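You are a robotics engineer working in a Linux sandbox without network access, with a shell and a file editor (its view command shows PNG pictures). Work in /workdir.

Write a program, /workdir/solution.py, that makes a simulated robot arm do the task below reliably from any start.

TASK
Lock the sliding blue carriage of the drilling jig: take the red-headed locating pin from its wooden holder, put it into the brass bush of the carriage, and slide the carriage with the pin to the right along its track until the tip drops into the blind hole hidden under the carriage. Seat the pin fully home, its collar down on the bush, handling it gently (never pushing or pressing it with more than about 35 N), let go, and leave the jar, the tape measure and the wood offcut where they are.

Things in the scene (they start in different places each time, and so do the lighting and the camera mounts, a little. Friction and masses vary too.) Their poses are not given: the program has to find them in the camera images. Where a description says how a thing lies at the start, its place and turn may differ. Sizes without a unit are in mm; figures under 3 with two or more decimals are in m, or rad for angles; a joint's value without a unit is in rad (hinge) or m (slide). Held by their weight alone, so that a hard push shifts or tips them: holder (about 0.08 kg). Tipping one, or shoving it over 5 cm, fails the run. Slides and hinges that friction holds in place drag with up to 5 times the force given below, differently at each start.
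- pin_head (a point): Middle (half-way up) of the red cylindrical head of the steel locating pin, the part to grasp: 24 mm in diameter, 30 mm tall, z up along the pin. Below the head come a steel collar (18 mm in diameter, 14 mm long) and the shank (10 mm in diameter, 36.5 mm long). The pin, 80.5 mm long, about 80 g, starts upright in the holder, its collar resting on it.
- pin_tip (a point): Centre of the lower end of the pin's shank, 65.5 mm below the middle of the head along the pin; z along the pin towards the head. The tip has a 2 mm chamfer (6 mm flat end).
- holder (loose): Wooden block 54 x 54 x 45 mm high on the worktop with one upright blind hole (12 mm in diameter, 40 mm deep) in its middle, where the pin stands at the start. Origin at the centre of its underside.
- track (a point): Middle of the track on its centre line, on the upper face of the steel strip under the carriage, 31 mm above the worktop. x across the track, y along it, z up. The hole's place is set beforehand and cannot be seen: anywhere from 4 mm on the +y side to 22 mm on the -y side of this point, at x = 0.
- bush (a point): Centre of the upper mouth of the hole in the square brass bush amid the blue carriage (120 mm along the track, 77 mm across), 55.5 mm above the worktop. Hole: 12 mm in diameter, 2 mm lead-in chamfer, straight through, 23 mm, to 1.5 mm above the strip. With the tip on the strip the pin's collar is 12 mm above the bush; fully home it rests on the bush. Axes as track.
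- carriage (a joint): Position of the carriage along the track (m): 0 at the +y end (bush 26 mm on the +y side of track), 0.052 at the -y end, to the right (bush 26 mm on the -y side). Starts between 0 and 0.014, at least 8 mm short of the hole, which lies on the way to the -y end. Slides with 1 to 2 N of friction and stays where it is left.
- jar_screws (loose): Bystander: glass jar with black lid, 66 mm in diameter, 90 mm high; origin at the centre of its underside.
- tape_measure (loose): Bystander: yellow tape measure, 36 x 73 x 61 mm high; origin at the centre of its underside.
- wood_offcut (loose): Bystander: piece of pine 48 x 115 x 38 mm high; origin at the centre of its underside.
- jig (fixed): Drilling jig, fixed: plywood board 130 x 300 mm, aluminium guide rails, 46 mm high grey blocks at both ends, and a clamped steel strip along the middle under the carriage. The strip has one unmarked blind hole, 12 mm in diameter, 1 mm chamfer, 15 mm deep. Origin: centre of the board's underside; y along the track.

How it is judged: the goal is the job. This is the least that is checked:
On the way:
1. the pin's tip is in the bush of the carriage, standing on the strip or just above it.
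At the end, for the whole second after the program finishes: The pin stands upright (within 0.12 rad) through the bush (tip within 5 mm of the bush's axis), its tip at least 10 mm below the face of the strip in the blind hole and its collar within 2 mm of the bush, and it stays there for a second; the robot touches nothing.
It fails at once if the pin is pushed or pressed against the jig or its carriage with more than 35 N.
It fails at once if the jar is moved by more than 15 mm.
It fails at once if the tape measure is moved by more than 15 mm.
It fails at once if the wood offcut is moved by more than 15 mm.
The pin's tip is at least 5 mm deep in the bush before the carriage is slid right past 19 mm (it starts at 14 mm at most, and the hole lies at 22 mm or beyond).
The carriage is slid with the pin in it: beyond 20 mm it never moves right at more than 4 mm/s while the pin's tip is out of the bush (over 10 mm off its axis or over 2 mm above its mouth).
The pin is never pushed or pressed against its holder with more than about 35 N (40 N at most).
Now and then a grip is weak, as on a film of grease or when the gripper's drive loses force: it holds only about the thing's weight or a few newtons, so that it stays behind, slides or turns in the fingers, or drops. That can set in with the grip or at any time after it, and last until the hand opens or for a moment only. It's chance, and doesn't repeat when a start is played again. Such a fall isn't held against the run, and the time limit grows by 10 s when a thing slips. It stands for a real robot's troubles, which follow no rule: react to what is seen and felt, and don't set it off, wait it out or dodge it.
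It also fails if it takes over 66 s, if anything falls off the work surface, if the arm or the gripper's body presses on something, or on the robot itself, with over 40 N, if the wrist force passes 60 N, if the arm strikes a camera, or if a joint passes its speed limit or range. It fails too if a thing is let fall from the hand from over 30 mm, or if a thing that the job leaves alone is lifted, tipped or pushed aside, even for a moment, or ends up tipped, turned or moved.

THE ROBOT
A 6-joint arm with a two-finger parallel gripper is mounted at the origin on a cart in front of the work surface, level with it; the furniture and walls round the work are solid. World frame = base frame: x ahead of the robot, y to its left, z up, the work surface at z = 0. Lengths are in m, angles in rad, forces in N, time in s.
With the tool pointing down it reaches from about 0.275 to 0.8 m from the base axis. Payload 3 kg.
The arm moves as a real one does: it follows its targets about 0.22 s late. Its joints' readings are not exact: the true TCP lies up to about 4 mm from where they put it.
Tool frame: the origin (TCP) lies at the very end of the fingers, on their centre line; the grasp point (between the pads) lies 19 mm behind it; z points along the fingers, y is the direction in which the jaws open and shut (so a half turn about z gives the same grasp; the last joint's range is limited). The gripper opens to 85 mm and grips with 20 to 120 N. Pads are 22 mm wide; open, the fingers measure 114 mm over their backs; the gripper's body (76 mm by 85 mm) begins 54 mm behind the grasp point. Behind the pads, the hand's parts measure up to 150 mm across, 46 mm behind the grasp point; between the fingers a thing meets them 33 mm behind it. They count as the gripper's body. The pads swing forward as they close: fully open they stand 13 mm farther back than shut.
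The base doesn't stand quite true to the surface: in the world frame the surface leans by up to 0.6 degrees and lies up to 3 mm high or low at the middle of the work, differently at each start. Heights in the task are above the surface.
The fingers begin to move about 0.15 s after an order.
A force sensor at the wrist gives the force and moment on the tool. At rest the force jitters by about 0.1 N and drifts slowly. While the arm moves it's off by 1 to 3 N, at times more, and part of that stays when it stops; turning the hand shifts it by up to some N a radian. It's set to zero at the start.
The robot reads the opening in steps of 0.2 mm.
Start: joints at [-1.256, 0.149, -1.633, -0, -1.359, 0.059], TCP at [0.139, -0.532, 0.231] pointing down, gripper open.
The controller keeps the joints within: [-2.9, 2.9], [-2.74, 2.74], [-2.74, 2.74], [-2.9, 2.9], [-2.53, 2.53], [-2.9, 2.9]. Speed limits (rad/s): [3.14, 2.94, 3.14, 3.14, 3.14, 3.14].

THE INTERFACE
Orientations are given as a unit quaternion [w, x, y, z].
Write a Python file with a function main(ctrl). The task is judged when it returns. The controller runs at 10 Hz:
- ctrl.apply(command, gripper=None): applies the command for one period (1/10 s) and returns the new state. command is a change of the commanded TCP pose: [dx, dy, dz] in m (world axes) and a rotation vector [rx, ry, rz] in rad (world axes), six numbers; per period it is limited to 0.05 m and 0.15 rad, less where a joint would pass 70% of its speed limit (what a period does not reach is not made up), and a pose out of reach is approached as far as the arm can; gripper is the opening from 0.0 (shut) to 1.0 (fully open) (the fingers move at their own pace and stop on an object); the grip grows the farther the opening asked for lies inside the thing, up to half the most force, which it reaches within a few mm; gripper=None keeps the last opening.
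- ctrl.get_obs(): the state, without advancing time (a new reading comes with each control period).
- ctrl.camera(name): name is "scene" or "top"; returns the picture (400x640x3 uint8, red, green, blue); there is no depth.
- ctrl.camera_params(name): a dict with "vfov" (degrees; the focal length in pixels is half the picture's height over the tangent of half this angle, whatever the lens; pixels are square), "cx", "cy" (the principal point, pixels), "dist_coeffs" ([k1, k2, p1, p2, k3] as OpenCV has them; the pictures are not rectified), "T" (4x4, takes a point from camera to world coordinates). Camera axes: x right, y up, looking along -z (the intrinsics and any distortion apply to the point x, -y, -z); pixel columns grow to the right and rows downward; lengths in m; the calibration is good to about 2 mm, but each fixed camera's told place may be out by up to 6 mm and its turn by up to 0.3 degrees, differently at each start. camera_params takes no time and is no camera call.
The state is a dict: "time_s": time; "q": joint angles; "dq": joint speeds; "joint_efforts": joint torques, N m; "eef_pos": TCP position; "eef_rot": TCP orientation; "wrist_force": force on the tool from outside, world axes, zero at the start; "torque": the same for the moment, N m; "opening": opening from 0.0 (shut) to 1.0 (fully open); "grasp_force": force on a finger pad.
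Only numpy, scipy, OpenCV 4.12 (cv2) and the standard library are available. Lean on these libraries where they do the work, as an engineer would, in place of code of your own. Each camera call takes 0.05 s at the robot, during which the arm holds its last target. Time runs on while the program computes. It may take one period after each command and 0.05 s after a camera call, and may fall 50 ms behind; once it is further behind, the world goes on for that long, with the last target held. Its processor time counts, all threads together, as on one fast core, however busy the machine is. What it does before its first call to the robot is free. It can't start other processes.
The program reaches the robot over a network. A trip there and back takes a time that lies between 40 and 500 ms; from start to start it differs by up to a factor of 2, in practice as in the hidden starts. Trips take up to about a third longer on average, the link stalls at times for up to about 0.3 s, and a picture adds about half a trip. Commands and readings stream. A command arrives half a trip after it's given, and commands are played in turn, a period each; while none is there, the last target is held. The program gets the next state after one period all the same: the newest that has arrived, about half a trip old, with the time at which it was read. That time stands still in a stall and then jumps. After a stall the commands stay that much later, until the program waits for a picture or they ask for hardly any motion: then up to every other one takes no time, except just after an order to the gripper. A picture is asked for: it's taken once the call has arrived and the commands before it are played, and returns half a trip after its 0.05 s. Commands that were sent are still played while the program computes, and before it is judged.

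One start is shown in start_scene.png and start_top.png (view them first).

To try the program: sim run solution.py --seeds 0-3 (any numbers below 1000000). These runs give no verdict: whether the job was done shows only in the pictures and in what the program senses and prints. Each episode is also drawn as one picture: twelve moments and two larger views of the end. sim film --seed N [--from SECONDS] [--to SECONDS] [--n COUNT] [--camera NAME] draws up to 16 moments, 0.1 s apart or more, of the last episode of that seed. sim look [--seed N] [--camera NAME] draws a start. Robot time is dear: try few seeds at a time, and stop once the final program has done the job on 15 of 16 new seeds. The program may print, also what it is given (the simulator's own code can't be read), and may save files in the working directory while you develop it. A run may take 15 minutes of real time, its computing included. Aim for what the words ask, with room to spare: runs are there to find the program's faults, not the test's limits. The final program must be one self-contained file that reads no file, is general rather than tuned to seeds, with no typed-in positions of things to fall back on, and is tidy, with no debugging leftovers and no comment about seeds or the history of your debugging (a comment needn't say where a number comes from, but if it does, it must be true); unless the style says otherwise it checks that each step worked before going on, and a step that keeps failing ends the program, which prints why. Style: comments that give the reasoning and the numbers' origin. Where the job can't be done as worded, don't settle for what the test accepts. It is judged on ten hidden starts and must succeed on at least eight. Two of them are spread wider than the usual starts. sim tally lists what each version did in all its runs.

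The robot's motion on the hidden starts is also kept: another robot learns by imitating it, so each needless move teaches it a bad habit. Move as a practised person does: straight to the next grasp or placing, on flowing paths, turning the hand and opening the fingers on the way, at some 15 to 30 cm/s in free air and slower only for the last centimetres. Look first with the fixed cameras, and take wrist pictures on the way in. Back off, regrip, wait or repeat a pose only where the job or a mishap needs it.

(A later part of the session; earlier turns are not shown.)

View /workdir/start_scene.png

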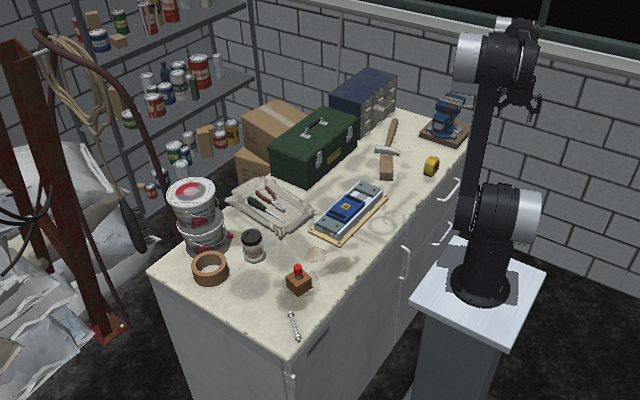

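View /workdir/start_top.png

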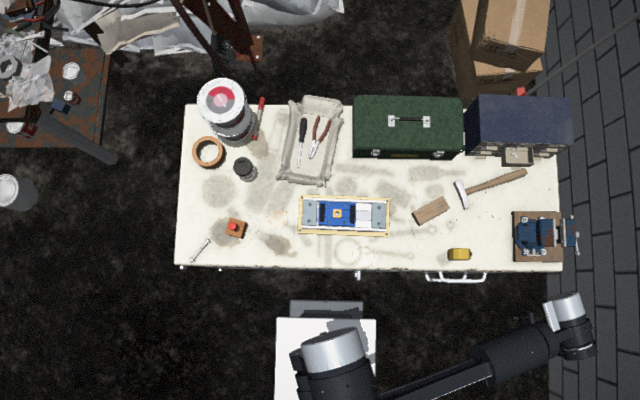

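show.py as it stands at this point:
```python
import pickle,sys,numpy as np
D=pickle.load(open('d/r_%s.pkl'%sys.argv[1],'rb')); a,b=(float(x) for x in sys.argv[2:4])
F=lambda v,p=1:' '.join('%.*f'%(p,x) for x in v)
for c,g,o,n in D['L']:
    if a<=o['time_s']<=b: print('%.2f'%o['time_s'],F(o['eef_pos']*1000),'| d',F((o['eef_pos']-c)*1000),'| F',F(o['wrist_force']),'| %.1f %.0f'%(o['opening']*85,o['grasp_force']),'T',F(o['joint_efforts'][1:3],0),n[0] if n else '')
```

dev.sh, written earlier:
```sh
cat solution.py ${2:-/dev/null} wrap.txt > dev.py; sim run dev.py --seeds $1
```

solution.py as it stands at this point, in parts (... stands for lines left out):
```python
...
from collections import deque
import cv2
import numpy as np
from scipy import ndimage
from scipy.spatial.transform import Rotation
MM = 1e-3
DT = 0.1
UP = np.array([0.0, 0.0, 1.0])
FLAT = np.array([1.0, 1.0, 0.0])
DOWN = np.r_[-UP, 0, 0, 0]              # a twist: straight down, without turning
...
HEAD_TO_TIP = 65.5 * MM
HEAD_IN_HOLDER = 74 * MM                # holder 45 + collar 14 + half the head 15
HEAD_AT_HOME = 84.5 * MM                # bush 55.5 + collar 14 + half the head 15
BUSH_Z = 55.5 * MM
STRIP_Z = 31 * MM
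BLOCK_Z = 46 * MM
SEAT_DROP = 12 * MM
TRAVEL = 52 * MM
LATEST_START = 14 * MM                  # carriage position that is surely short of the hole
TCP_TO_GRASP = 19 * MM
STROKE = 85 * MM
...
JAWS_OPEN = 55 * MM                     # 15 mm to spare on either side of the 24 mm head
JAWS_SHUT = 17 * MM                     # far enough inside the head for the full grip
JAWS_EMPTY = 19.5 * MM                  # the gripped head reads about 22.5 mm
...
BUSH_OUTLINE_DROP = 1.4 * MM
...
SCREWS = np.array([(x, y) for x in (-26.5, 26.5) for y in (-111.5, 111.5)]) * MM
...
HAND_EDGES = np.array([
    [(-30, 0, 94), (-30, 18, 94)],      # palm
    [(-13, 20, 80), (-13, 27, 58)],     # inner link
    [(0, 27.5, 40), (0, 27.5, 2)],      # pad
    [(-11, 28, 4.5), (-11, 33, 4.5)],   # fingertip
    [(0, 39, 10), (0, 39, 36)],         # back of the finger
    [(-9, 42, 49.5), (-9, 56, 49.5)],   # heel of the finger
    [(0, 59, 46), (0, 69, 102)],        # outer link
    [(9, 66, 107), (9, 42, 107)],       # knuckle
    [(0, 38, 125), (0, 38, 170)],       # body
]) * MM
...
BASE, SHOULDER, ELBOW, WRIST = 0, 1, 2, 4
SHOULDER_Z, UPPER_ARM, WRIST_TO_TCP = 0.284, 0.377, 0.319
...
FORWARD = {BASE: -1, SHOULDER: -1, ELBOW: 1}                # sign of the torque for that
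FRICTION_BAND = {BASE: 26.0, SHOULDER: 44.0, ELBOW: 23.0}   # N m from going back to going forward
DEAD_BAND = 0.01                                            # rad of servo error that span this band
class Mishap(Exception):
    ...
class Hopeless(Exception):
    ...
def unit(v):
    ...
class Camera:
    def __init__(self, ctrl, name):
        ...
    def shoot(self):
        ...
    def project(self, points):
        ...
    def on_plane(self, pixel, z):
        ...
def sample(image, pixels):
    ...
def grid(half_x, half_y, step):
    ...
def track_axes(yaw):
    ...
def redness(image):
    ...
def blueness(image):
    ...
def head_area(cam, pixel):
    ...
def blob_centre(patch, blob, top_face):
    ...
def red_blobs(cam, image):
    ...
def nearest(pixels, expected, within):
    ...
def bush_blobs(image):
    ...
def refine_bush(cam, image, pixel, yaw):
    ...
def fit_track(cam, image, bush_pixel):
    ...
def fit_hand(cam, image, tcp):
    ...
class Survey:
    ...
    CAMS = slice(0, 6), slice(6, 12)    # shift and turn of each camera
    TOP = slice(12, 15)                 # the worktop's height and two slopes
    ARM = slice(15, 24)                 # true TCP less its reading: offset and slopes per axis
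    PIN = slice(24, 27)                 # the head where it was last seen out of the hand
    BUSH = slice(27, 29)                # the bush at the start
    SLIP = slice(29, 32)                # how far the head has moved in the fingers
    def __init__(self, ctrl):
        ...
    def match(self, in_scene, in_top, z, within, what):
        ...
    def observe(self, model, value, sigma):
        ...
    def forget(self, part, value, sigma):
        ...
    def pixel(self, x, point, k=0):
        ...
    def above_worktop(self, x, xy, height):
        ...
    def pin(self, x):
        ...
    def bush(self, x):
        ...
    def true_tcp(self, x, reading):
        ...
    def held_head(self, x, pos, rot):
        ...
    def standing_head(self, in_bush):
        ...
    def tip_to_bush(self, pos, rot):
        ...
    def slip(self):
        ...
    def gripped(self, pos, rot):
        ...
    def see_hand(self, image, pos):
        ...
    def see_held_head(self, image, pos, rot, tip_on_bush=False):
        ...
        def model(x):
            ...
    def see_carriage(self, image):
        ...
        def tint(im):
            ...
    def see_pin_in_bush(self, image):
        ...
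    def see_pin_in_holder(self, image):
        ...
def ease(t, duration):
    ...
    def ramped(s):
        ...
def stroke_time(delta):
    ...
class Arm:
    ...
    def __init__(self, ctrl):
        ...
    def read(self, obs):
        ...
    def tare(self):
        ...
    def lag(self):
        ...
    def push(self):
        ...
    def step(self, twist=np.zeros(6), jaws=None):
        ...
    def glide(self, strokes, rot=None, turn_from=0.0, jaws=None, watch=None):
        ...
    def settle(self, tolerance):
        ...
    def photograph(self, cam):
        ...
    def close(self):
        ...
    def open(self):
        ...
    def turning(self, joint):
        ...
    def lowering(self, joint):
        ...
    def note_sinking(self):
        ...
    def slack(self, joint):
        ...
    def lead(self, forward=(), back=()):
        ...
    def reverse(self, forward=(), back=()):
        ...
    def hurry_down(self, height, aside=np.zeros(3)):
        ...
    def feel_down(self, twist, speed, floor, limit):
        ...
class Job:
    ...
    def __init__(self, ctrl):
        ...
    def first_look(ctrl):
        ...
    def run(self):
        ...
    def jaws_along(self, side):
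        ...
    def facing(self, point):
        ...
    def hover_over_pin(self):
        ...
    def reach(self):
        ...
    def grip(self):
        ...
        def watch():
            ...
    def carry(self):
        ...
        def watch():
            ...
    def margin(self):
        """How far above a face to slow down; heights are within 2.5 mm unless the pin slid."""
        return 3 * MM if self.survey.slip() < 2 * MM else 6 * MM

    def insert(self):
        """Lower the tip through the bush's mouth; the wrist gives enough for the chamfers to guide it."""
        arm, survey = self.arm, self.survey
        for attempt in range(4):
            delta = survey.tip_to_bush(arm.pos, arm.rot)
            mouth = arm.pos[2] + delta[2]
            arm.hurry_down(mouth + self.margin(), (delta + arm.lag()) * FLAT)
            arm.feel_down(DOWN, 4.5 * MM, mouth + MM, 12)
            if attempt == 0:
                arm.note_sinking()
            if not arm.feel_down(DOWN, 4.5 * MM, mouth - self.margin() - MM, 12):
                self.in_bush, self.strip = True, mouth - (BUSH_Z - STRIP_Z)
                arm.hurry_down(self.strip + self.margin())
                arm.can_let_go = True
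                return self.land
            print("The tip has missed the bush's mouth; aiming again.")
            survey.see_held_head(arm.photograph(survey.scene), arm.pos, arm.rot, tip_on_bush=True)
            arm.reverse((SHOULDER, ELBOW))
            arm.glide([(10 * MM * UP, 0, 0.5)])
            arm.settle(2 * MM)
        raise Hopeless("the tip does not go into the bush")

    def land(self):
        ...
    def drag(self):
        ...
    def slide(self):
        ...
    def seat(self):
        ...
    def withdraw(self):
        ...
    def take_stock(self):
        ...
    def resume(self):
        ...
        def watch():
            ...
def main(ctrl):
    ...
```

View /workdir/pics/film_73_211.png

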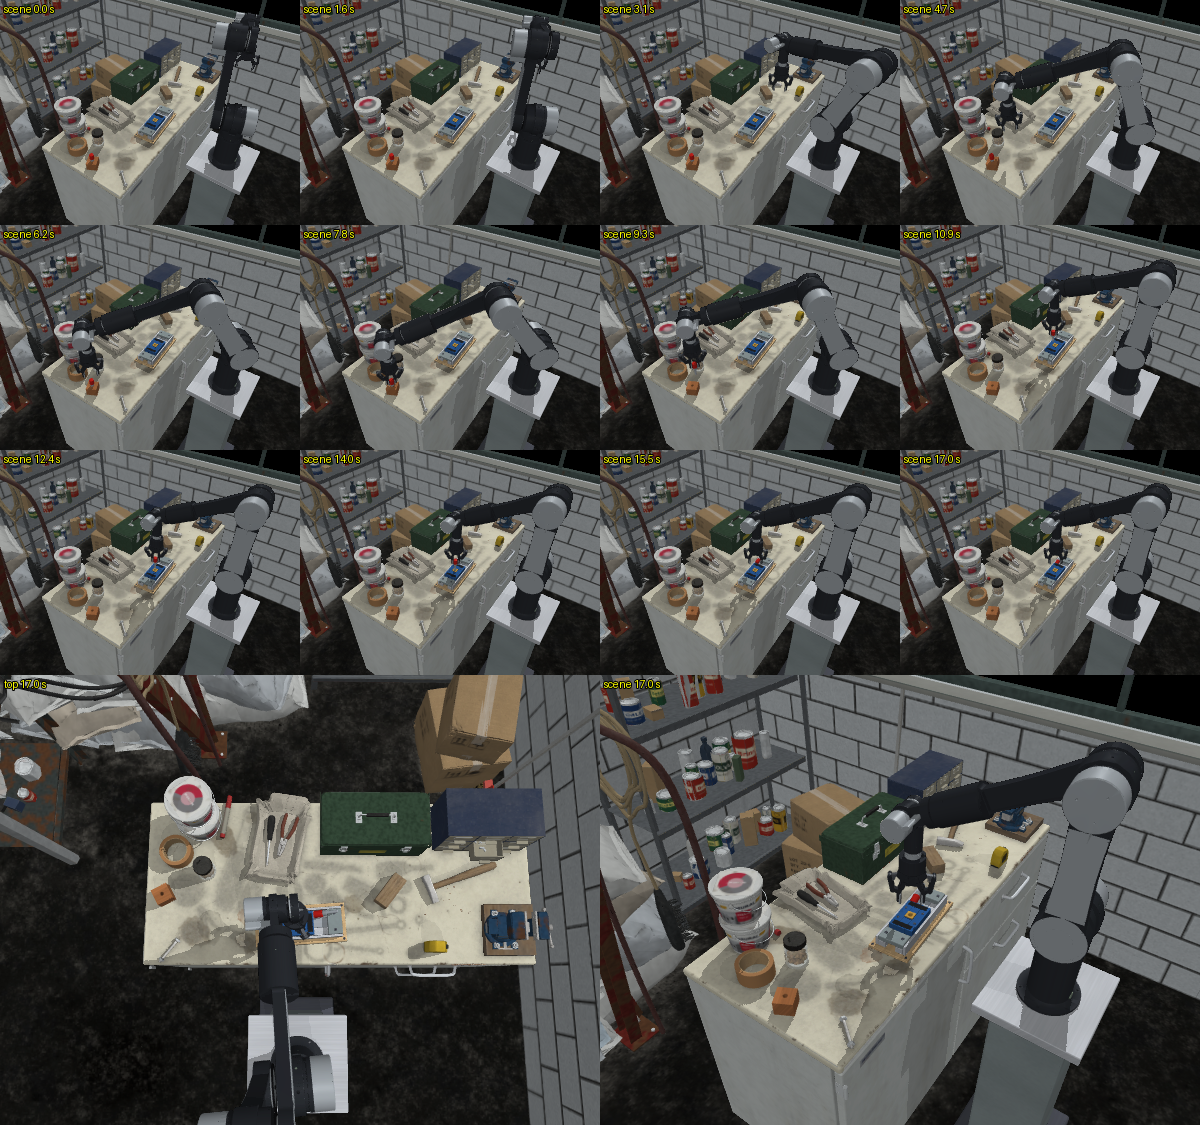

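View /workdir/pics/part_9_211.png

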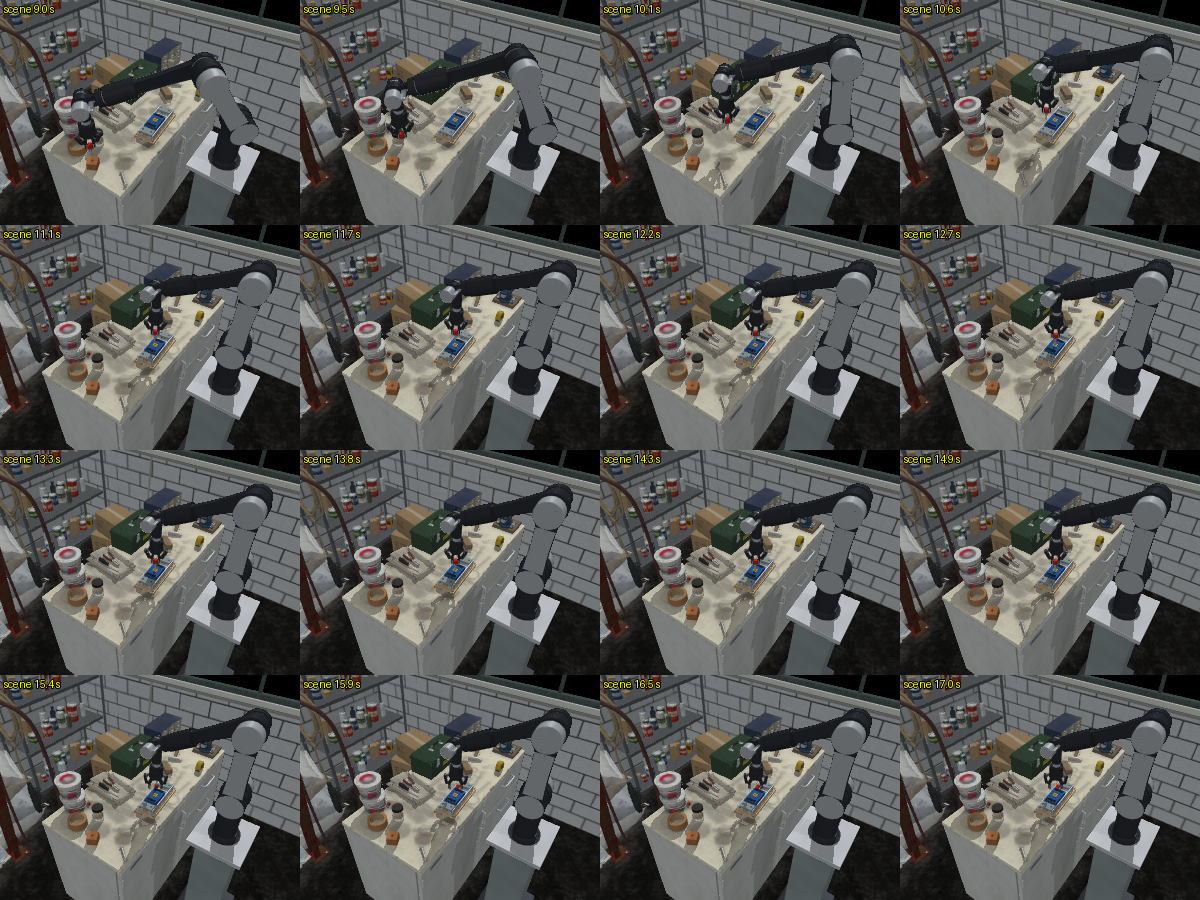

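```bash
cd /workdir && sh dev.sh 211 | tee o.txt; k=$(grep -o 'LOG .*' o.txt | cut -c5-); python3 show.py $k 11 17
```

```text
seed 211: ran (17.02 s, 0.14 s of it while the program computed)
  peaks (forces smoothed over 0.04 s; joint_speed as a share of its limit): {'wrist_N': 12.75, 'joint_speed': 0.24}
  printed:
    bush [3.] pin [  1. 189.] i [-0.03 -0.48] i [-0.14 -0.77] i [1.04 1.14] i [-1.85 -0.46] [reach 0.6] i [ 1.06 -0.23] [grip 5.9] [carry 7.6] i [-0.12 -0.24] [insert 11.5] delta [ -1.2  -0.2 -30.5] [land 14.6] strip 20.2 lat 1.5 out 1 Recovering: the strip is not felt where it should be.
    [take_stock 14.6] carriage 8.0 8.0 1.00
    Stopped: the pin stands neither in the bush nor in its holder.
    LOG 85618
seed 211 drawn, picture: /workdir/pics/film_74_211.png
1 run
11.01 442.8 20.0 135.7 | d 2.1 8.6 3.7 | F -0.3 0.2 -0.9 | 22.4 59 T -38 10 settle
11.02 442.7 19.5 135.6 | d 2.0 8.1 3.5 | F -0.1 0.1 -0.7 | 22.4 59 T -39 10 settle
11.19 441.3 12.8 133.5 | d 0.5 1.5 1.5 | F 0.3 0.3 -0.8 | 22.4 59 T -39 9 settle
11.62 440.9 10.9 132.7 | d 0.6 -0.2 2.2 | F 0.1 0.0 -0.9 | 22.4 59 T -39 8 hurry_down
11.72 440.9 10.9 132.7 | d 0.9 -0.2 5.1 | F 0.0 -0.0 -0.8 | 22.4 59 T -39 8 hurry_down
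11.80 440.9 10.9 132.7 | d 1.0 -0.1 9.6 | F -0.0 -0.1 -1.0 | 22.4 59 T -39 7 hurry_down
11.92 440.7 10.7 131.9 | d 0.9 -0.2 13.9 | F 0.4 0.1 -0.7 | 22.4 59 T -33 7 hurry_down
12.02 440.7 10.6 130.7 | d 1.0 -0.3 17.6 | F 0.1 0.4 -0.6 | 22.4 59 T -16 7 hurry_down
12.12 441.1 10.6 128.8 | d 1.4 -0.3 20.4 | F 0.5 0.5 -0.0 | 22.4 59 T 13 7 hurry_down
12.22 441.1 10.7 125.1 | d 1.4 -0.2 18.9 | F -0.2 -0.1 -0.4 | 22.4 59 T 10 8 hurry_down
12.32 440.5 10.9 120.6 | d 0.8 -0.0 15.2 | F -0.1 0.0 -0.5 | 22.4 59 T 7 7 hurry_down
12.43 440.1 10.9 114.9 | d 0.4 -0.1 10.0 | F 0.7 0.2 -1.1 | 22.4 59 T 4 8 hurry_down
12.53 439.8 10.8 110.6 | d 0.1 -0.1 6.1 | F -0.2 -0.2 -0.4 | 22.4 59 T 2 8 hurry_down
12.62 439.7 10.8 108.0 | d -0.0 -0.1 3.9 | F 0.0 -0.5 -0.8 | 22.4 59 T 2 8 feel_down
12.72 439.8 10.8 106.6 | d 0.0 -0.1 3.0 | F -0.2 0.1 -0.7 | 22.4 59 T 3 8 feel_down
12.82 439.8 10.8 105.9 | d 0.1 -0.1 2.7 | F 0.2 -0.0 -0.4 | 22.4 59 T 4 8 feel_down
12.93 439.8 10.8 105.3 | d 0.1 -0.1 2.6 | F 0.0 -0.2 -0.5 | 22.4 59 T 4 7 feel_down
13.02 439.8 10.8 104.9 | d 0.1 -0.1 2.6 | F -0.1 0.1 -0.5 | 22.4 59 T 4 7 feel_down
13.12 439.8 10.8 104.4 | d 0.1 -0.1 2.5 | F -0.1 -0.0 -0.9 | 22.4 59 T 4 7 feel_down
13.22 439.8 10.8 103.9 | d 0.1 -0.1 2.4 | F 0.0 0.1 -0.8 | 22.4 59 T 4 7 feel_down
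13.32 439.8 10.8 103.4 | d 0.1 -0.1 2.4 | F 0.3 0.0 -0.9 | 22.4 59 T 4 7 feel_down
13.43 439.8 10.8 102.9 | d 0.1 -0.1 2.4 | F 0.3 0.1 -0.7 | 22.4 59 T 4 7 feel_down
13.50 439.8 10.8 102.6 | d 0.1 -0.1 2.5 | F 0.2 -0.1 -0.9 | 22.4 59 T 4 7 feel_down
13.61 439.7 10.8 102.1 | d 0.0 -0.1 2.5 | F 0.2 -0.0 -0.5 | 22.4 59 T 4 7 feel_down
13.72 439.8 10.8 101.5 | d 0.0 -0.1 2.4 | F 0.4 0.1 -0.7 | 22.4 59 T 4 7 feel_down
13.82 439.8 10.8 101.1 | d 0.0 -0.1 2.4 | F 0.3 0.0 -0.7 | 22.4 59 T 4 7 feel_down
13.93 439.8 10.8 100.7 | d 0.1 -0.1 2.4 | F 0.3 0.0 -0.8 | 22.4 59 T 4 7 feel_down
14.02 439.8 10.8 100.2 | d 0.0 -0.1 2.4 | F 0.3 0.1 -0.6 | 22.4 59 T 4 7 feel_down
14.12 439.8 10.8 99.7 | d 0.0 -0.1 2.4 | F 0.3 0.1 -0.9 | 22.4 59 T 4 7 feel_down
14.22 439.7 10.8 99.3 | d 0.0 -0.1 2.4 | F 0.1 0.1 -0.8 | 22.4 59 T 4 7 feel_down
14.29 439.8 10.8 99.0 | d 0.0 -0.1 2.5 | F 0.1 0.0 -0.4 | 22.4 59 T 4 7 feel_down
14.43 439.9 10.8 98.6 | d 0.1 -0.1 2.6 | F -0.0 -0.2 2.2 | 22.4 59 T 5 6 feel_down
14.53 439.9 10.8 98.3 | d 0.2 -0.1 2.4 | F -0.5 -0.2 4.3 | 22.4 59 T 6 6 feel_down
14.62 440.0 10.8 97.9 | d 0.3 -0.1 2.2 | F -1.2 -0.7 7.3 | 22.4 59 T 7 5 feel_down
14.72 440.1 10.8 97.7 | d -3.4 -0.1 -0.9 | F -1.7 -0.8 9.6 | 22.4 60 T 7 4 open
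14.82 440.1 10.8 97.6 | d -3.3 -0.1 -1.1 | F -1.9 -1.0 11.4 | 22.4 60 T 8 4 open
14.91 440.2 10.8 97.5 | d -3.3 -0.1 -1.2 | F -2.2 -1.2 12.4 | 22.4 60 T 8 5 open
15.03 440.3 10.9 97.2 | d -0.0 -0.1 1.0 | F -0.0 -0.4 0.3 | 27.2 0 T 5 12 open
15.12 440.8 10.9 96.9 | d 0.4 -0.0 0.6 | F 0.1 -0.1 0.3 | 40.6 0 T 3 18 take_stock
15.20 440.7 10.9 96.8 | d 0.3 -0.0 0.5 | F -0.1 -0.2 0.2 | 53.1 0 T 3 21 take_stock
```

```bash
cd /workdir && cat pv.py rp.py ent.py; python3 pv.py 85618
```

View /workdir/z.png

```text
import solution as S,pickle,sys,numpy as np,cv2
class C:
    def __init__(s,D): s.D=D
    def camera_params(s,n): return s.D['par'][n]
rows=[]
for key in sys.argv[1:]:
    D=pickle.load(open('d/r_%s.pkl'%key,'rb'));cam=S.Camera(C(D),'scene');a=[];b=[]
    for n,im,o in D['P'][2:9]:
        if n!='scene':continue
        x,y=cam.project(o['eef_pos']).astype(int);f=im.astype('f');w=im[y-20:y+30,x-20:x+20,::-1]
        t=cv2.resize(w,None,fx=5,fy=5,interpolation=0)
        for p in S.red_blobs(cam,f): cv2.circle(t,tuple(((p-[x-20,y-20]+.5)*5).astype(int).tolist()),2,(0,255,0),-1)
        a.append(t)
        if key==sys.argv[1]:print(n,o['time_s'],im[y-7 if len(a)==2 else y+10,x-6:x+6].tolist() if len(a) in(2,3) else '')
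    rows.append(np.hstack(a+[a[0]*0]*(7-len(a))))
cv2.imwrite('z.png',np.vstack(rows))
import solution as S,pickle,glob,numpy as np,cv2,io,contextlib,time,sys
np.set_printoptions(precision=1, suppress=True, linewidth=200)
class C:
    def __init__(s,D,f): s.D=D;s.f=f
    def camera_params(s,n): return s.D['par'][n]
    def camera(s,n): return s.f(s.D['P'][n=='top'][1])
def replay(D,f=lambda i:i):
    L=D['L'];ti=[r[2]['time_s'] for r in L if 'insert' in r[3]]
    La=[r[2] for r in L if 'land' in r[3]]
    if not ti or not La: return
    R=lambda o:S.Rotation.from_quat(np.roll(o['eef_rot'],-1));F=lambda p:f(p[1]).astype('f')
    with contextlib.redirect_stdout(io.StringIO()) as out:
        m=S.Survey(C(D,f));m.see_hand(F(D['P'][2]),D['P'][2][2]['eef_pos'])
        pre=[p for p in D['P'] if p[2]['time_s']<ti[0]]
        for p in pre[3:-1]: assert m.see_pin_in_holder(F(p))
        g=[r[2] for r in L if 'close' in r[3] and r[2]['time_s']<ti[0]][-1];m.gripped(g['eef_pos'],R(g))
        o=pre[-1][2];m.see_held_head(F(pre[-1]),o['eef_pos'],R(o));aim=o['eef_pos']+m.tip_to_bush(o['eef_pos'],R(o))
        La=[q for q in La if q['time_s']<La[0]['time_s']+4];h=m.see_pin_in_bush(F([p for p in D['P'] if p[2]['time_s']>ti[0]][0]))
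    return np.r_[aim*1000,(La[-1]['eef_pos'][2]-aim[2]+.0245)*1000,np.nan if h is None else h*1000,np.degrees(m.yaw),(np.hypot(*g['eef_pos'][:2])-np.hypot(*aim[:2]))*1000,m.x[14]*1000],[l for l in('not seen','unclear') if l in out.getvalue()]
def haze(a,g): return lambda i:(cv2.GaussianBlur(i,(0,0),.6)*(1-a)+a*g).astype('u1')
if __name__=='__main__':
  A=[]
  for f in sorted(glob.glob('d/r_*.pkl')):
    D=pickle.load(open(f,'rb'));t=time.time();r=replay(D)
    if not r: continue
    print(f[4:9],*r,'%.2f'%(time.time()-t),end=' ');A.append(r[0])
    for hz in(haze(.35,130),haze(.55,130)):
        try: q=replay(D,hz);print((q[0]-r[0])[[0,1,2,4,5]],q[1],end=' ')
        except Exception as e: print('FAIL',e,end=' ')
    print()
  A=np.array(A);print(np.nanmean(A,0),np.nanstd(A,0),np.corrcoef(A[:,[3,6,7]].T)[0]*10)
import pickle,glob,numpy as np,os,sys
np.set_printoptions(precision=1,suppress=True,linewidth=200)
for f in sorted(glob.glob('d/r_*.pkl'),key=os.path.getmtime)[-int(sys.argv[1]):]:
    D=pickle.load(open(f,'rb'));L=D['L'];c=np.array(D['par']['scene']['T'])[:3,3]
    I=[r[2] for r in L if 'insert' in r[3]];La=[r[2] for r in L if 'land' in r[3]]
    if not La: continue
    b=np.mean([o['wrist_force'] for o in I[:3]],0);p=I[-1]['eef_pos'];u=(p-c)*[1,1,0];u/=np.linalg.norm(u);l=np.cross(u,[0,0,1])
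    t0=La[0]['time_s'];La=[o for o in La if o['time_s']<t0+4];strip=La[-1]['eef_pos'][2]
    F=np.array([o['wrist_force']-b for o in I]);z=np.array([o['eef_pos'][2] for o in I])-strip-.0245
    m=(z<.002)&(z>-.006);k=np.where(m&(F[:,2]>1.2))[0]
    g=La[2]['wrist_force']-b
    print(f[4:9],p[:2].round(2)*100,'Fu %.1f Fl %.1f'%(g@u,g@l),'mouth peak %.1f'%F[m,2].max(),'first depth',(-z[k[:1]]*1000))
scene 5.9 
scene 11.4917 [[31, 33, 34], [69, 72, 71], [104, 110, 111], [94, 99, 98], [106, 43, 40], [158, 55, 50], [175, 58, 53], [188, 66, 61], [193, 68, 61], [180, 66, 62], [124, 49, 44], [80, 72, 71]]
scene 15.5583 [[61, 92, 137], [55, 89, 138], [103, 98, 114], [164, 128, 66], [191, 149, 77], [182, 143, 78], [146, 117, 70], [104, 86, 58], [101, 83, 55], [121, 101, 63], [171, 137, 76], [182, 143, 73]]
```

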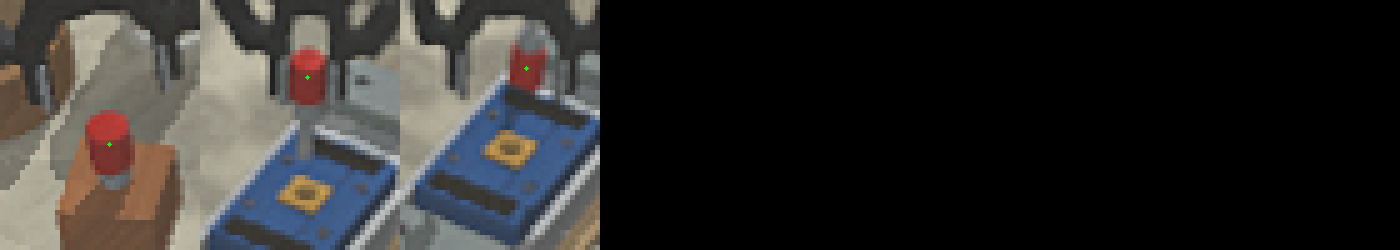

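```bash
cd /workdir && python3 rp.py; cat > ov2.py <<'E'
import solution as S,pickle,sys,numpy as np,cv2
class C:
    def __init__(s,D): s.D=D
    def camera_params(s,n): return s.D['par'][n]
    def camera(s,n): return s.D['P'][n=='top'][1]
D=pickle.load(open('d/r_%s.pkl'%sys.argv[1],'rb'))
obs=[];o=S.Survey.observe
def ob(self,m,v,s): obs.append(np.array(v));o(self,m,v,s)
S.Survey.observe=ob
m=S.Survey(C(D));print(m.x[24:29],m.x[:24].round(4))
T=[]
for v,k in zip(obs,(0,0,1,1)):
    x,y=v.astype(int);t=cv2.resize(D['P'][k][1][y-14:y+14,x-14:x+14,::-1],None,fx=12,fy=12,interpolation=0)
    cv2.circle(t,tuple(((v-[x-14,y-14]+.5)*12).astype(int).tolist()),3,(0,255,0),-1);T.append(t)
cv2.imwrite('z.png',np.hstack(T))
E
python3 ov2.py 85618
```

View /workdir/z.png

```text
0c706 [540.3 -30.6 102.   -0.8  13.6 -10.7 -68.    1.3] [] 0.26 [ 0.  -0.1  0.2 -0.2 -0.2] [] [-0.  -0.2  0.3 -0.1 -0.2] [] 
1083b [530.3 -43.3 102.5  -1.5   1.   -4.3  -0.    1.4] [] 0.21 [ 0.3 -0.   0.3 -0.3  0.2] [] [ 0.  -0.   0.1  0.7 -0. ] [] 
108a. [534.4  26.6 101.7   0.3  11.5  -4.1  63.5  -0. ] [] 0.19 [ 0.1  0.   0.2 -0.1 -0.1] [] [ 0.  -0.1  0.2 -0.1 -0.3] [] 
108b. [534.5  26.7 101.7  -1.1   9.7  -4.1  63.4  -0. ] [] 0.20 [ 0.  -0.   0.1  0.  -0.1] [] [-0.   0.   0.1 -0.1 -0.3] [] 
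1928b [463.7  73.8 103.5  -0.6  16.4   8.4  48.7  -1.7] [] 0.24 [ 0.3 -0.3  0.1 -0.  -0.1] [] [ 0.5 -0.4 -0.  -0.4 -0.1] [] 
282db [457.9 -37.5 100.2  -1.    0.9   2.6 168.    0.7] [] 0.20 [ 0.1  0.1  0.2  0.4 -0.1] [] [ 0.   0.2  0.1 -0.2 -0.1] [] 
29356 [435.8  25.2 103.5  -0.8   1.8   0.1 182.   -3.2] [] 0.22 [0.1 0.  0.2 0.1 0. ] [] [-0.   0.3 -0.1  0.2  0. ] [] 
4837c [430.9  10.5 103.7  -2.5   0.2 -11.9 226.3  -0.2] [] 0.20 [-0.1  0.   0.2 -0.4  0. ] [] [-0.2  0.1  0.2 -0.4  0. ] [] 
4cc36 [478.9  36.3 106.6  -0.6   nan  -9.4 153.7  -3.5] [] 0.20 [ 0.1  0.2 -0.1  nan  0. ] [] [ 0.   0.5 -0.2  nan  0.1] [] 
55db6 [446.2  66.1 105.8  -0.9   1.5  10.5 261.1  -1.9] [] 0.22 [ 0.1 -0.   0.  -0.2  0. ] [] [ 0.3 -0.2 -0.  -0.1  0. ] [] 
75086 [504.   -8.6 101.2  -0.2   1.6  -3.5  80.    1.1] [] 0.21 [ 0.1  0.2  0.1 -0.1  0. ] [] [0.  0.1 0.1 0.3 0. ] [] 
79caa [524.  -27.  102.5  -1.8  -0.1 -14.  128.    1.7] [] 0.22 [ 0.1  0.1  0.2 -0.2 -0.2] [] [ 0.1 -0.   0.2 -0.1  0. ] [] 
8123b [421.9 -97.7 102.5   0.3   1.3 -13.8  99.7  -1.9] [] 0.18 [ 0.1  0.   0.1 -0.   0. ] [] [-0.  -0.1  0.  -0.   0.1] [] 
8438c [533.8  56.2 101.1  -1.1  14.4  -7.   72.5   0.2] [] 0.23 [-0.   0.1  0.2 -0.6 -0.1] [] [-0.1  0.   0.1 -0.2 -0.1] [] 
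85a76 [465.6 -19.2 102.4  -6.1   9.8 -12.9  43.9   2.3] [] 0.20 [ 0.1 -0.  -0.1 -0.1  0.1] [] [ 0.2  0.  -0.   0.   0. ] [] 
93ecd [440.7  85.6 103.7   1.    3.    7.9 158.   -4.4] [] 0.20 [-0.2  0.2 -0.   1.1  0. ] [] [-0.1  0.3 -0.1  0.9  0. ] [] 
9c641 [534.4  26.7 101.6  -1.   14.8  -4.1  63.5   0. ] [] 0.20 [-0.1  0.   0.  -0.1 -0.1] [] [-0.   0.   0.1  0.1 -0.3] [] 
a1022 [432.7 -31.8 104.9  -0.7   2.1  12.8  91.9  -1.2] [] 0.19 [ 0.   0.3 -0.2  0.5  0.2] [] [ 0.   0.3 -0.2  0.4  0.3] [] 
a56e2 [489.3 -48.4 101.9  -6.2   nan  -7.6  55.    2.3] [] 0.26 [-0.1  0.1 -0.1  nan  0.2] [] [-0.1  0.1 -0.1  nan  0. ] [] 
eafb0 [431.6 118.1 102.5  -0.    1.   -4.1 202.2  -0.7] [] 0.20 [0.1 0.1 0.2 1.  0.1] [] [0.1 0.1 0.2 0.7 0. ] [] 
ee73c [539.2  12.6 103.1  -0.4   0.5 -12.1 141.6  -3.8] [] 0.21 [ 0.4 -0.3  0.1  0.4  0.1] [] [ 0.5 -0.4  0.5  0.1  0.1] [] 
f120c [515.1 -22.2 102.9  -2.1   1.3  -6.2  18.2   0.7] [] 0.22 [ 0.  -0.1 -0.1  0.6 -0.3] [] [ 0.  -0.  -0.   0.3 -0.1] [] 
[485.7   9.  102.8  -1.3   5.3  -4.  102.4  -0.5] [42.9 50.3  1.5  1.7  5.8  7.8 77.   1.9] [10.   2.2 -6.2]
[0.53749495 0.44045247 0.07396799 0.43820609 0.00930334] [-0.0001  0.0009  0.0019 -0.0011 -0.0007 -0.0005  0.0001 -0.0008 -0.0021
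 -0.0016  0.0003  0.0008 -0.0001 -0.0009 -0.0037  0.      0.      0.
  0.      0.      0.      0.      0.      0.    ]
```

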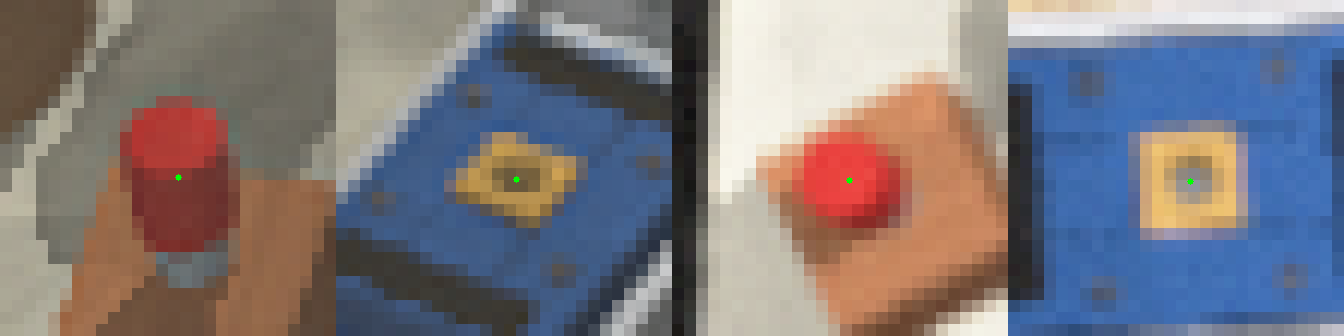

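```bash
cd /workdir && cp dbg.py dbg_v23.py.bak && cat > ed.py <<'E'
s=open('dbg.py').read()
def R(a,b,n=1):
    global s
    assert s.count(a)==n,(a,s.count(a))
    s=s.replace(a,b)
R('''            if not arm.feel_down(DOWN, 4.5 * MM, mouth - self.margin() - MM, 12):
                self.in_bush, self.strip = True, mouth - (BUSH_Z - STRIP_Z)
                arm.hurry_down(self.strip + self.margin())
                arm.can_let_go = True
                return self.land
''','''            # Go slowly while the bush's face may still be met, and count the tip as in only at
            # a depth that no error in height explains: let go on the face, the pin would topple.
            self.strip = mouth - (BUSH_Z - STRIP_Z)
            for depth in (self.margin() + 2 * MM, 10 * MM):
                if arm.feel_down(DOWN, 4.5 * MM, mouth - depth, 12):
                    break
                arm.hurry_down(self.strip + self.margin())
            else:
                self.in_bush = arm.can_let_go = True
                return self.land
''')
R('''"""How far above a face to slow down; heights are within 2.5 mm unless the pin slid."""''','''"""How far above a face to slow down: faces are met 1 mm high to 4 mm low unless the pin slid."""''')
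open('dbg.py','w').write(s)
E
python3 ed.py; sh dev.sh 211 | grep -v drawn;  python3 show.py 85618 14 21
```

```text
seed 211: ran (31.66 s, 0.12 s of it while the program computed)
  peaks (forces smoothed over 0.04 s; joint_speed as a share of its limit): {'wrist_N': 19.72, 'joint_speed': 0.24}
  printed:
    bush [3.] pin [  1. 189.] i [-0.03 -0.48] i [-0.14 -0.77] i [1.04 1.14] i [-1.85 -0.46] [reach 0.6] i [ 0.96 -0.23] [grip 5.9] [carry 7.6] i [-0.01 -0.32] [insert 11.5] delta [ -1.    0.1 -30.7] The tip has missed the bush's mouth; aiming again.
    i [0.] i [-0.02  1.  ] delta [ 1.4 -2.4 -6.4] [land 19.6] strip 0.4 lat 0.5 out 1 slack 0.00 0.04 base 0.00 [slide 21.0] probe 40.5 at 25.3 [seat 26.4] depth 11.8 F [-3.3  5.4  7.6] [withdraw 28.6] carriage 45.3 44.0 0.96
    in bush 2.2
    The pin is home and the carriage is locked.
    LOG 85618
1 run
14.02 439.7 10.9 100.1 | d 0.0 -0.1 2.4 | F 0.3 0.1 -0.6 | 22.4 59 T 4 7 feel_down
14.12 439.7 10.9 99.6 | d 0.0 -0.1 2.4 | F 0.3 0.1 -0.9 | 22.4 59 T 4 7 feel_down
14.22 439.7 10.9 99.2 | d 0.0 -0.1 2.4 | F 0.1 0.1 -0.7 | 22.4 59 T 4 7 feel_down
14.29 439.7 10.9 98.9 | d 0.1 -0.1 2.6 | F 0.1 0.0 0.2 | 22.4 59 T 4 7 feel_down
14.43 439.8 10.9 98.5 | d 0.2 -0.1 2.6 | F -0.2 -0.3 3.0 | 22.4 59 T 5 6 feel_down
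14.53 439.9 10.9 98.2 | d 0.2 -0.1 2.5 | F -0.7 -0.3 5.5 | 22.4 59 T 6 5 feel_down
14.62 440.0 10.9 97.9 | d 0.3 -0.1 2.3 | F -1.5 -0.8 8.4 | 22.4 60 T 7 5 feel_down
14.72 440.1 10.9 97.7 | d 0.4 -0.1 2.3 | F -2.0 -1.0 10.8 | 22.4 60 T 8 4 feel_down
14.82 440.1 10.9 97.5 | d 0.4 -0.1 2.3 | F -2.2 -1.1 12.5 | 22.4 60 T 8 3 feel_down
15.27 440.3 10.9 97.2 | d -4.4 -0.2 -4.4 | F -3.2 -1.7 16.7 | 22.4 60 T 10 2 insert
15.37 440.3 10.9 97.2 | d -4.4 -0.2 -7.0 | F -3.3 -1.6 16.9 | 22.4 60 T 10 2 insert
15.47 440.3 10.9 97.2 | d -4.4 -0.2 -10.8 | F -3.4 -1.7 16.7 | 22.4 60 T 2 6 insert
15.56 440.3 10.9 97.2 | d -0.3 -0.1 -8.6 | F -3.4 -1.6 16.8 | 22.4 60 T -15 13 insert
15.68 440.3 10.9 97.2 | d -0.3 -0.1 -9.1 | F -3.3 -1.7 16.8 | 22.4 60 T -38 22 insert
15.76 440.3 11.0 97.6 | d -0.2 -0.1 -8.7 | F -2.1 -0.6 4.5 | 22.4 59 T -39 26 settle
15.87 439.5 10.9 98.6 | d -1.1 -0.2 -7.7 | F 0.9 0.1 -0.3 | 22.4 59 T -43 30 settle
15.96 437.9 10.7 100.3 | d -2.6 -0.3 -6.0 | F -0.5 -0.5 -1.3 | 22.4 59 T -42 32 settle
16.07 439.2 10.9 103.4 | d -1.4 -0.2 -2.9 | F 0.2 0.3 -0.8 | 22.4 59 T -39 29 settle
16.17 440.0 10.9 105.1 | d -0.6 -0.1 -1.2 | F -0.3 0.2 -0.3 | 22.4 59 T -39 30 settle
16.25 440.2 11.0 105.8 | d -0.8 1.2 1.0 | F 0.0 0.1 -0.9 | 22.4 59 T -39 30 hurry_down
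16.33 440.3 11.0 106.1 | d -0.9 1.9 3.4 | F 0.2 0.1 -0.9 | 22.4 59 T -40 30 hurry_down
16.46 440.5 11.0 106.4 | d -0.8 2.2 4.7 | F -0.0 -0.0 -0.9 | 22.4 59 T -39 30 hurry_down
16.57 440.5 10.6 106.5 | d -0.8 2.0 5.1 | F -0.2 0.1 -1.0 | 22.4 59 T -28 30 hurry_down
16.67 440.6 9.8 106.5 | d -0.8 1.2 5.5 | F -0.2 0.0 -0.7 | 22.4 59 T -12 28 hurry_down
16.76 440.8 9.2 106.5 | d -0.6 0.6 5.9 | F -0.4 0.3 -0.8 | 22.4 59 T 4 26 feel_down
16.86 442.2 8.9 106.1 | d 0.8 0.4 6.0 | F -0.3 0.7 -0.3 | 22.4 59 T 8 24 feel_down
16.97 442.4 8.7 104.6 | d 1.1 0.2 4.9 | F 0.2 0.1 -1.2 | 22.4 59 T 4 21 feel_down
17.06 442.5 8.6 103.5 | d 1.1 0.1 4.3 | F 0.1 0.1 -0.8 | 22.4 59 T 3 19 feel_down
17.17 442.7 8.6 102.7 | d 1.3 0.1 3.9 | F 0.3 -0.2 -1.0 | 22.4 59 T 3 15 feel_down
17.27 442.9 8.7 102.1 | d 1.5 0.1 3.8 | F -0.0 -0.2 -0.8 | 22.4 59 T 4 12 feel_down
17.37 443.1 8.7 101.8 | d 1.8 0.1 3.9 | F -0.0 -0.3 -0.7 | 22.4 59 T 4 8 feel_down
17.45 443.3 8.7 101.5 | d 2.0 0.1 4.0 | F 0.1 -0.3 -0.6 | 22.4 59 T 4 5 feel_down
17.57 442.5 8.6 100.2 | d 1.1 0.1 3.3 | F 0.1 -0.4 -0.7 | 22.4 59 T 4 8 feel_down
17.67 441.9 8.4 99.3 | d 0.5 -0.2 2.8 | F 0.2 -0.0 -1.0 | 22.4 59 T 4 8 feel_down
17.77 441.7 8.1 98.7 | d 0.4 -0.4 2.6 | F 0.1 0.0 -0.6 | 22.4 59 T 4 7 feel_down
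17.87 441.6 8.1 98.2 | d 0.3 -0.4 2.5 | F -0.1 0.3 -0.7 | 22.4 59 T 4 7 feel_down
17.96 441.6 8.1 97.7 | d 0.2 -0.4 2.5 | F -0.1 0.1 -0.7 | 22.4 59 T 4 7 feel_down
18.07 441.5 8.1 97.2 | d 0.2 -0.5 2.5 | F -0.1 -0.0 -0.5 | 22.4 59 T 4 7 feel_down
18.14 441.5 8.1 96.8 | d 0.2 -0.5 2.6 | F 0.5 0.1 -0.6 | 22.4 59 T 4 7 feel_down
18.26 441.5 8.1 96.3 | d 0.1 -0.5 2.4 | F 0.2 -0.1 -0.5 | 22.4 59 T 4 7 feel_down
18.37 441.5 8.1 95.8 | d 0.1 -0.5 2.4 | F 0.1 -0.0 -0.8 | 22.4 59 T 4 7 feel_down
18.45 441.5 8.1 95.4 | d 0.1 -0.5 2.5 | F 0.1 0.1 -0.9 | 22.4 59 T 4 7 feel_down
18.57 441.4 8.1 94.9 | d 0.1 -0.5 2.4 | F 0.1 0.0 -0.7 | 22.4 59 T 4 7 feel_down
18.65 441.5 8.1 94.5 | d 0.1 -0.5 2.5 | F 0.2 0.1 -0.7 | 22.4 59 T 4 7 feel_down
18.77 441.5 8.1 94.0 | d 0.1 -0.5 2.4 | F -0.0 0.1 -0.8 | 22.4 59 T 4 7 feel_down
18.84 441.5 8.1 93.6 | d 0.1 -0.5 2.5 | F -0.0 -0.0 -0.5 | 22.4 59 T 4 7 feel_down
18.96 441.5 8.1 93.1 | d 0.1 -0.5 3.5 | F 0.3 -0.0 -0.4 | 22.4 59 T 4 7 hurry_down
19.06 441.5 8.1 92.7 | d 0.1 -0.4 6.1 | F 0.1 -0.1 -0.9 | 22.4 59 T 4 7 hurry_down
19.17 441.4 8.1 92.2 | d 0.1 -0.4 10.1 | F 0.1 0.1 -0.7 | 22.4 59 T 4 7 hurry_down
19.25 441.5 8.1 91.6 | d 0.2 -0.4 12.6 | F 0.2 -0.1 -0.4 | 22.4 59 T 5 7 hurry_down
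19.37 441.6 8.1 89.8 | d 0.2 -0.4 12.1 | F -0.2 -0.3 -0.9 | 22.4 59 T 7 6 hurry_down
19.45 441.6 8.1 87.4 | d 0.2 -0.4 10.4 | F -0.0 -0.1 -1.1 | 22.4 59 T 7 7 hurry_down
19.56 441.4 8.1 83.6 | d 0.1 -0.5 7.0 | F 0.0 0.4 -1.0 | 22.4 59 T 4 7 hurry_down
19.67 441.3 8.1 80.6 | d -4.0 -0.4 1.3 | F 0.2 -0.0 -0.7 | 22.4 59 T 2 7 feel_down
19.75 441.3 8.1 79.1 | d -4.0 -0.3 0.1 | F -0.0 -0.1 -0.7 | 22.4 59 T 2 7 feel_down
19.87 441.5 8.1 78.1 | d -3.8 -0.2 -0.6 | F -0.0 -0.1 -1.0 | 22.4 59 T 3 8 feel_down
19.95 441.7 8.1 77.8 | d -0.4 -0.2 1.8 | F 0.0 0.1 -0.9 | 22.4 59 T 3 15 feel_down
20.07 441.8 8.1 77.3 | d -0.3 -0.1 1.7 | F 0.1 0.1 -1.0 | 22.4 59 T 3 23 feel_down
20.15 441.9 8.1 77.1 | d -0.2 -0.1 1.7 | F -0.1 0.5 -0.9 | 22.4 59 T 3 27 feel_down
20.23 441.9 7.7 76.8 | d -0.2 -0.4 1.7 | F 0.0 0.0 -0.4 | 22.4 59 T 3 26 feel_down
20.36 441.9 7.6 76.4 | d -0.2 -0.5 1.6 | F 0.1 -0.2 -0.6 | 22.4 59 T 3 26 feel_down
20.47 441.9 7.6 76.0 | d -0.2 -0.4 1.6 | F 0.3 -0.0 -1.0 | 22.4 59 T 3 26 feel_down
20.57 441.9 7.6 75.7 | d -0.3 -0.4 1.6 | F 0.2 0.1 -0.9 | 22.4 59 T 3 26 feel_down
20.67 441.9 7.6 75.4 | d -0.3 -0.3 1.6 | F -0.0 0.1 -0.6 | 22.4 59 T 3 27 feel_down
20.77 441.9 7.6 75.1 | d -0.3 -0.3 1.5 | F 0.2 0.0 -0.7 | 22.4 59 T 3 28 feel_down
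20.87 441.9 7.6 74.8 | d -0.3 -0.2 1.5 | F -0.2 -0.1 -0.9 | 22.4 59 T 3 28 feel_down
20.97 441.9 7.6 74.6 | d -0.3 -0.2 1.6 | F -0.4 -0.1 5.4 | 22.4 59 T 5 29 feel_down
```

```bash
cd /workdir && grep -v '# DEBUG' dbg.py > solution.py && grep -c DEBUG solution.py; sim run solution.py --seeds 300-307 | grep -v "drawn\|printed:"
```

```text
0
seed 300: ran (25.66 s)
  peaks (forces smoothed over 0.04 s; joint_speed as a share of its limit): {'wrist_N': 18.57, 'joint_speed': 0.22}
    The pin is home and the carriage is locked.
seed 301: ran (38.73 s, 0.17 s of it while the program computed)
  peaks (forces smoothed over 0.04 s; joint_speed as a share of its limit): {'wrist_N': 23.46, 'joint_speed': 0.35}
    Recovering: the grip has gone weak.
    Recovering: the grip has gone weak.
    Recovering: the grip has gone weak.
    The pin is home and the carriage is locked.
seed 302: ran (24.05 s)
  peaks (forces smoothed over 0.04 s; joint_speed as a share of its limit): {'wrist_N': 19.79, 'joint_speed': 0.25}
    The pin is home and the carriage is locked.
seed 303: ran (28.66 s, 0.05 s of it while the program computed)
  peaks (forces smoothed over 0.04 s; joint_speed as a share of its limit): {'wrist_N': 22.3, 'joint_speed': 0.37}
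    Recovering: the grip has gone weak.
    The pin is home and the carriage is locked.
seed 304: ran (27.27 s, 0.06 s of it while the program computed)
  peaks (forces smoothed over 0.04 s; joint_speed as a share of its limit): {'wrist_N': 20.56, 'joint_speed': 0.24}
    The pin is home and the carriage is locked.
seed 305: ran (25.27 s)
  peaks (forces smoothed over 0.04 s; joint_speed as a share of its limit): {'wrist_N': 16.02, 'joint_speed': 0.26}
    The pin is home and the carriage is locked.
seed 306: ran (28.17 s, 0.06 s of it while the program computed)
  peaks (forces smoothed over 0.04 s; joint_speed as a share of its limit): {'wrist_N': 19.27, 'joint_speed': 0.23}
    The pin is home and the carriage is locked.
seed 307: ran (28.01 s)
  peaks (forces smoothed over 0.04 s; joint_speed as a share of its limit): {'wrist_N': 23.99, 'joint_speed': 0.25}
    The pin is home and the carriage is locked.
8 run
```

```bash
cd /workdir && sim run solution.py --seeds 308-315 | grep -v "drawn\|printed:"; sim tally | tail -3; python3 -c "
import cv2,glob,numpy as np
T=[]
for s in range(300,316):
    im=cv2.imread(sorted(glob.glob(f'pics/film_*_{s}.png'))[-1])[675:,600:]
    t=cv2.resize(im[170:310,250:420],None,fx=2,fy=2,interpolation=cv2.INTER_CUBIC);cv2.putText(t,str(s),(4,18),0,.6,(0,255,255),2);T.append(t)
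cv2.imwrite('z.png',np.vstack([np.hstack(T[i:i+4]) for i in range(0,16,4)]))"
```

View /workdir/z.png

```text
seed 308: ran (27.28 s, 0.13 s of it while the program computed)
  peaks (forces smoothed over 0.04 s; joint_speed as a share of its limit): {'wrist_N': 18.61, 'joint_speed': 0.26}
    Recovering: the grip has gone weak.
    The pin is home and the carriage is locked.
seed 309: ran (22.83 s, 0.06 s of it while the program computed)
  peaks (forces smoothed over 0.04 s; joint_speed as a share of its limit): {'wrist_N': 18.56, 'joint_speed': 0.26}
    The pin is home and the carriage is locked.
seed 310: ran (35.23 s, 0.17 s of it while the program computed)
  peaks (forces smoothed over 0.04 s; joint_speed as a share of its limit): {'wrist_N': 29.28, 'joint_speed': 0.37}
    Recovering: the carriage resists.
    Recovering: the grip has gone weak.
    Recovering: the collar is not felt on the bush.
    The pin is home and the carriage is locked.
seed 311: ran (26.02 s, 0.06 s of it while the program computed)
  peaks (forces smoothed over 0.04 s; joint_speed as a share of its limit): {'wrist_N': 21.96, 'joint_speed': 0.23}
    The pin is home and the carriage is locked.
seed 312: ran (24.11 s, 0.05 s of it while the program computed)
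  peaks (forces smoothed over 0.04 s; joint_speed as a share of its limit): {'wrist_N': 16.78, 'joint_speed': 0.24}
    The pin is home and the carriage is locked.
seed 313: ran (23.77 s, 0.05 s of it while the program computed)
  peaks (forces smoothed over 0.04 s; joint_speed as a share of its limit): {'wrist_N': 17.97, 'joint_speed': 0.24}
    The pin is home and the carriage is locked.
seed 314: ran (25.27 s, 0.06 s of it while the program computed)
  peaks (forces smoothed over 0.04 s; joint_speed as a share of its limit): {'wrist_N': 19.72, 'joint_speed': 0.27}
    The pin is home and the carriage is locked.
seed 315: ran (24.17 s, 0.06 s of it while the program computed)
  peaks (forces smoothed over 0.04 s; joint_speed as a share of its limit): {'wrist_N': 16.92, 'joint_speed': 0.25}
    The pin is home and the carriage is locked.
8 run
version 23, solution.py: 16 runs, on seeds 200-215; peak wrist force 26 N, highest fall 44 mm, largest shift of a thing to be left alone 1 mm
version 24, dev.py: 1 runs, on seeds 211; peak wrist force 20 N, highest fall 0 mm, largest shift of a thing to be left alone 1 mm
version 25, solution.py as it stands: 16 runs, on seeds 300-315; peak wrist force 29 N, highest fall 1 mm, largest shift of a thing to be left alone 1 mm
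```

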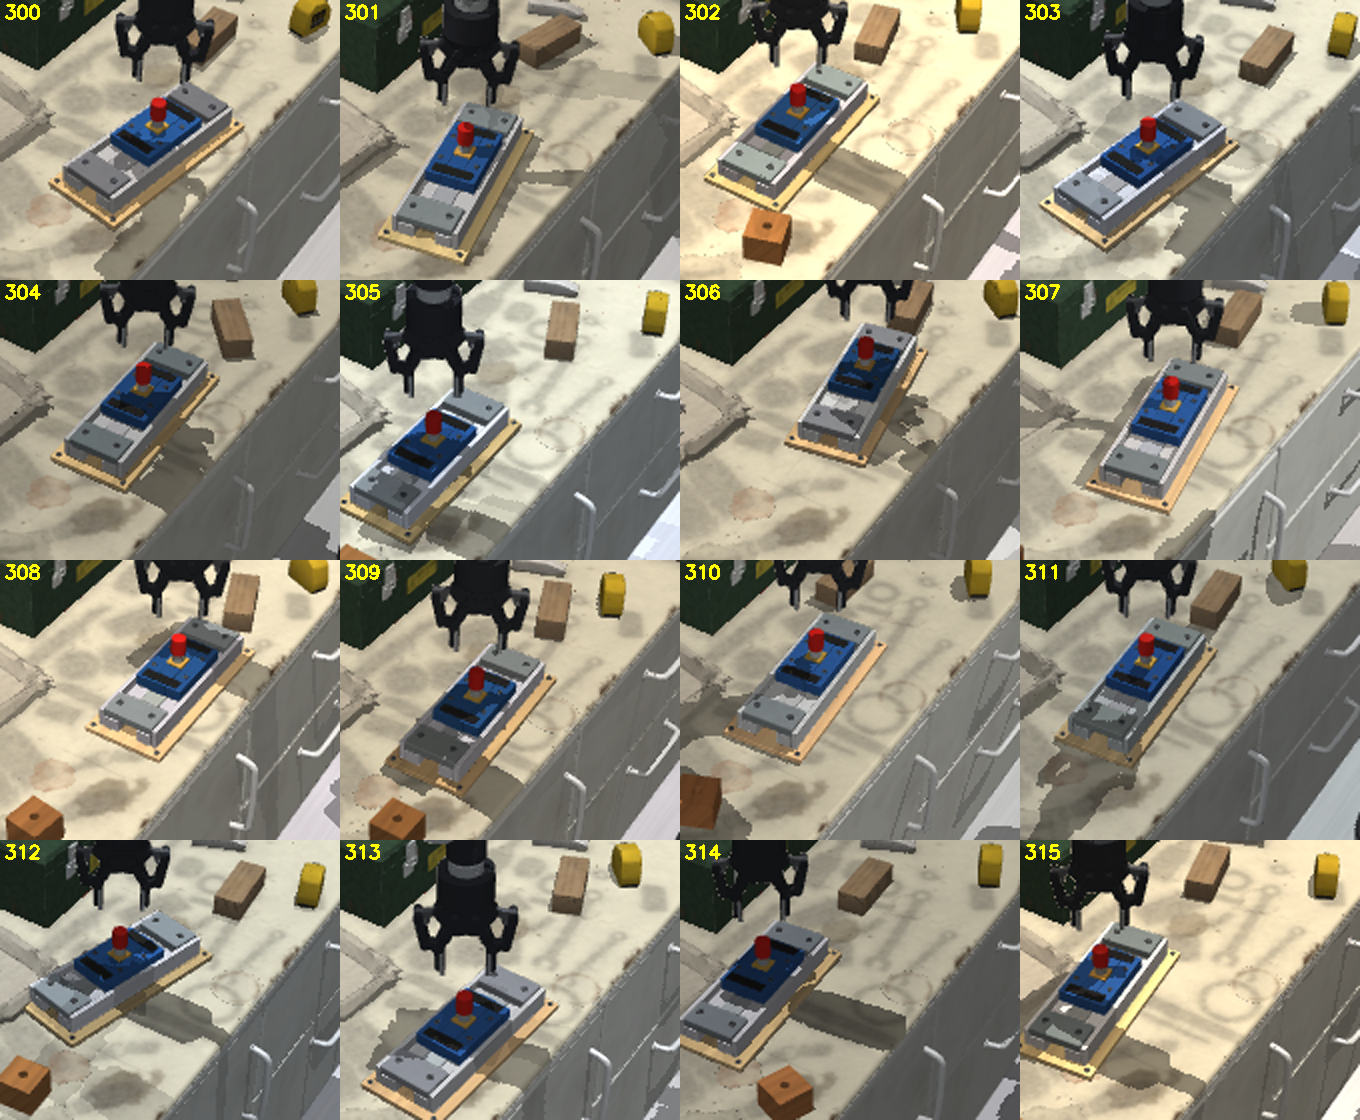

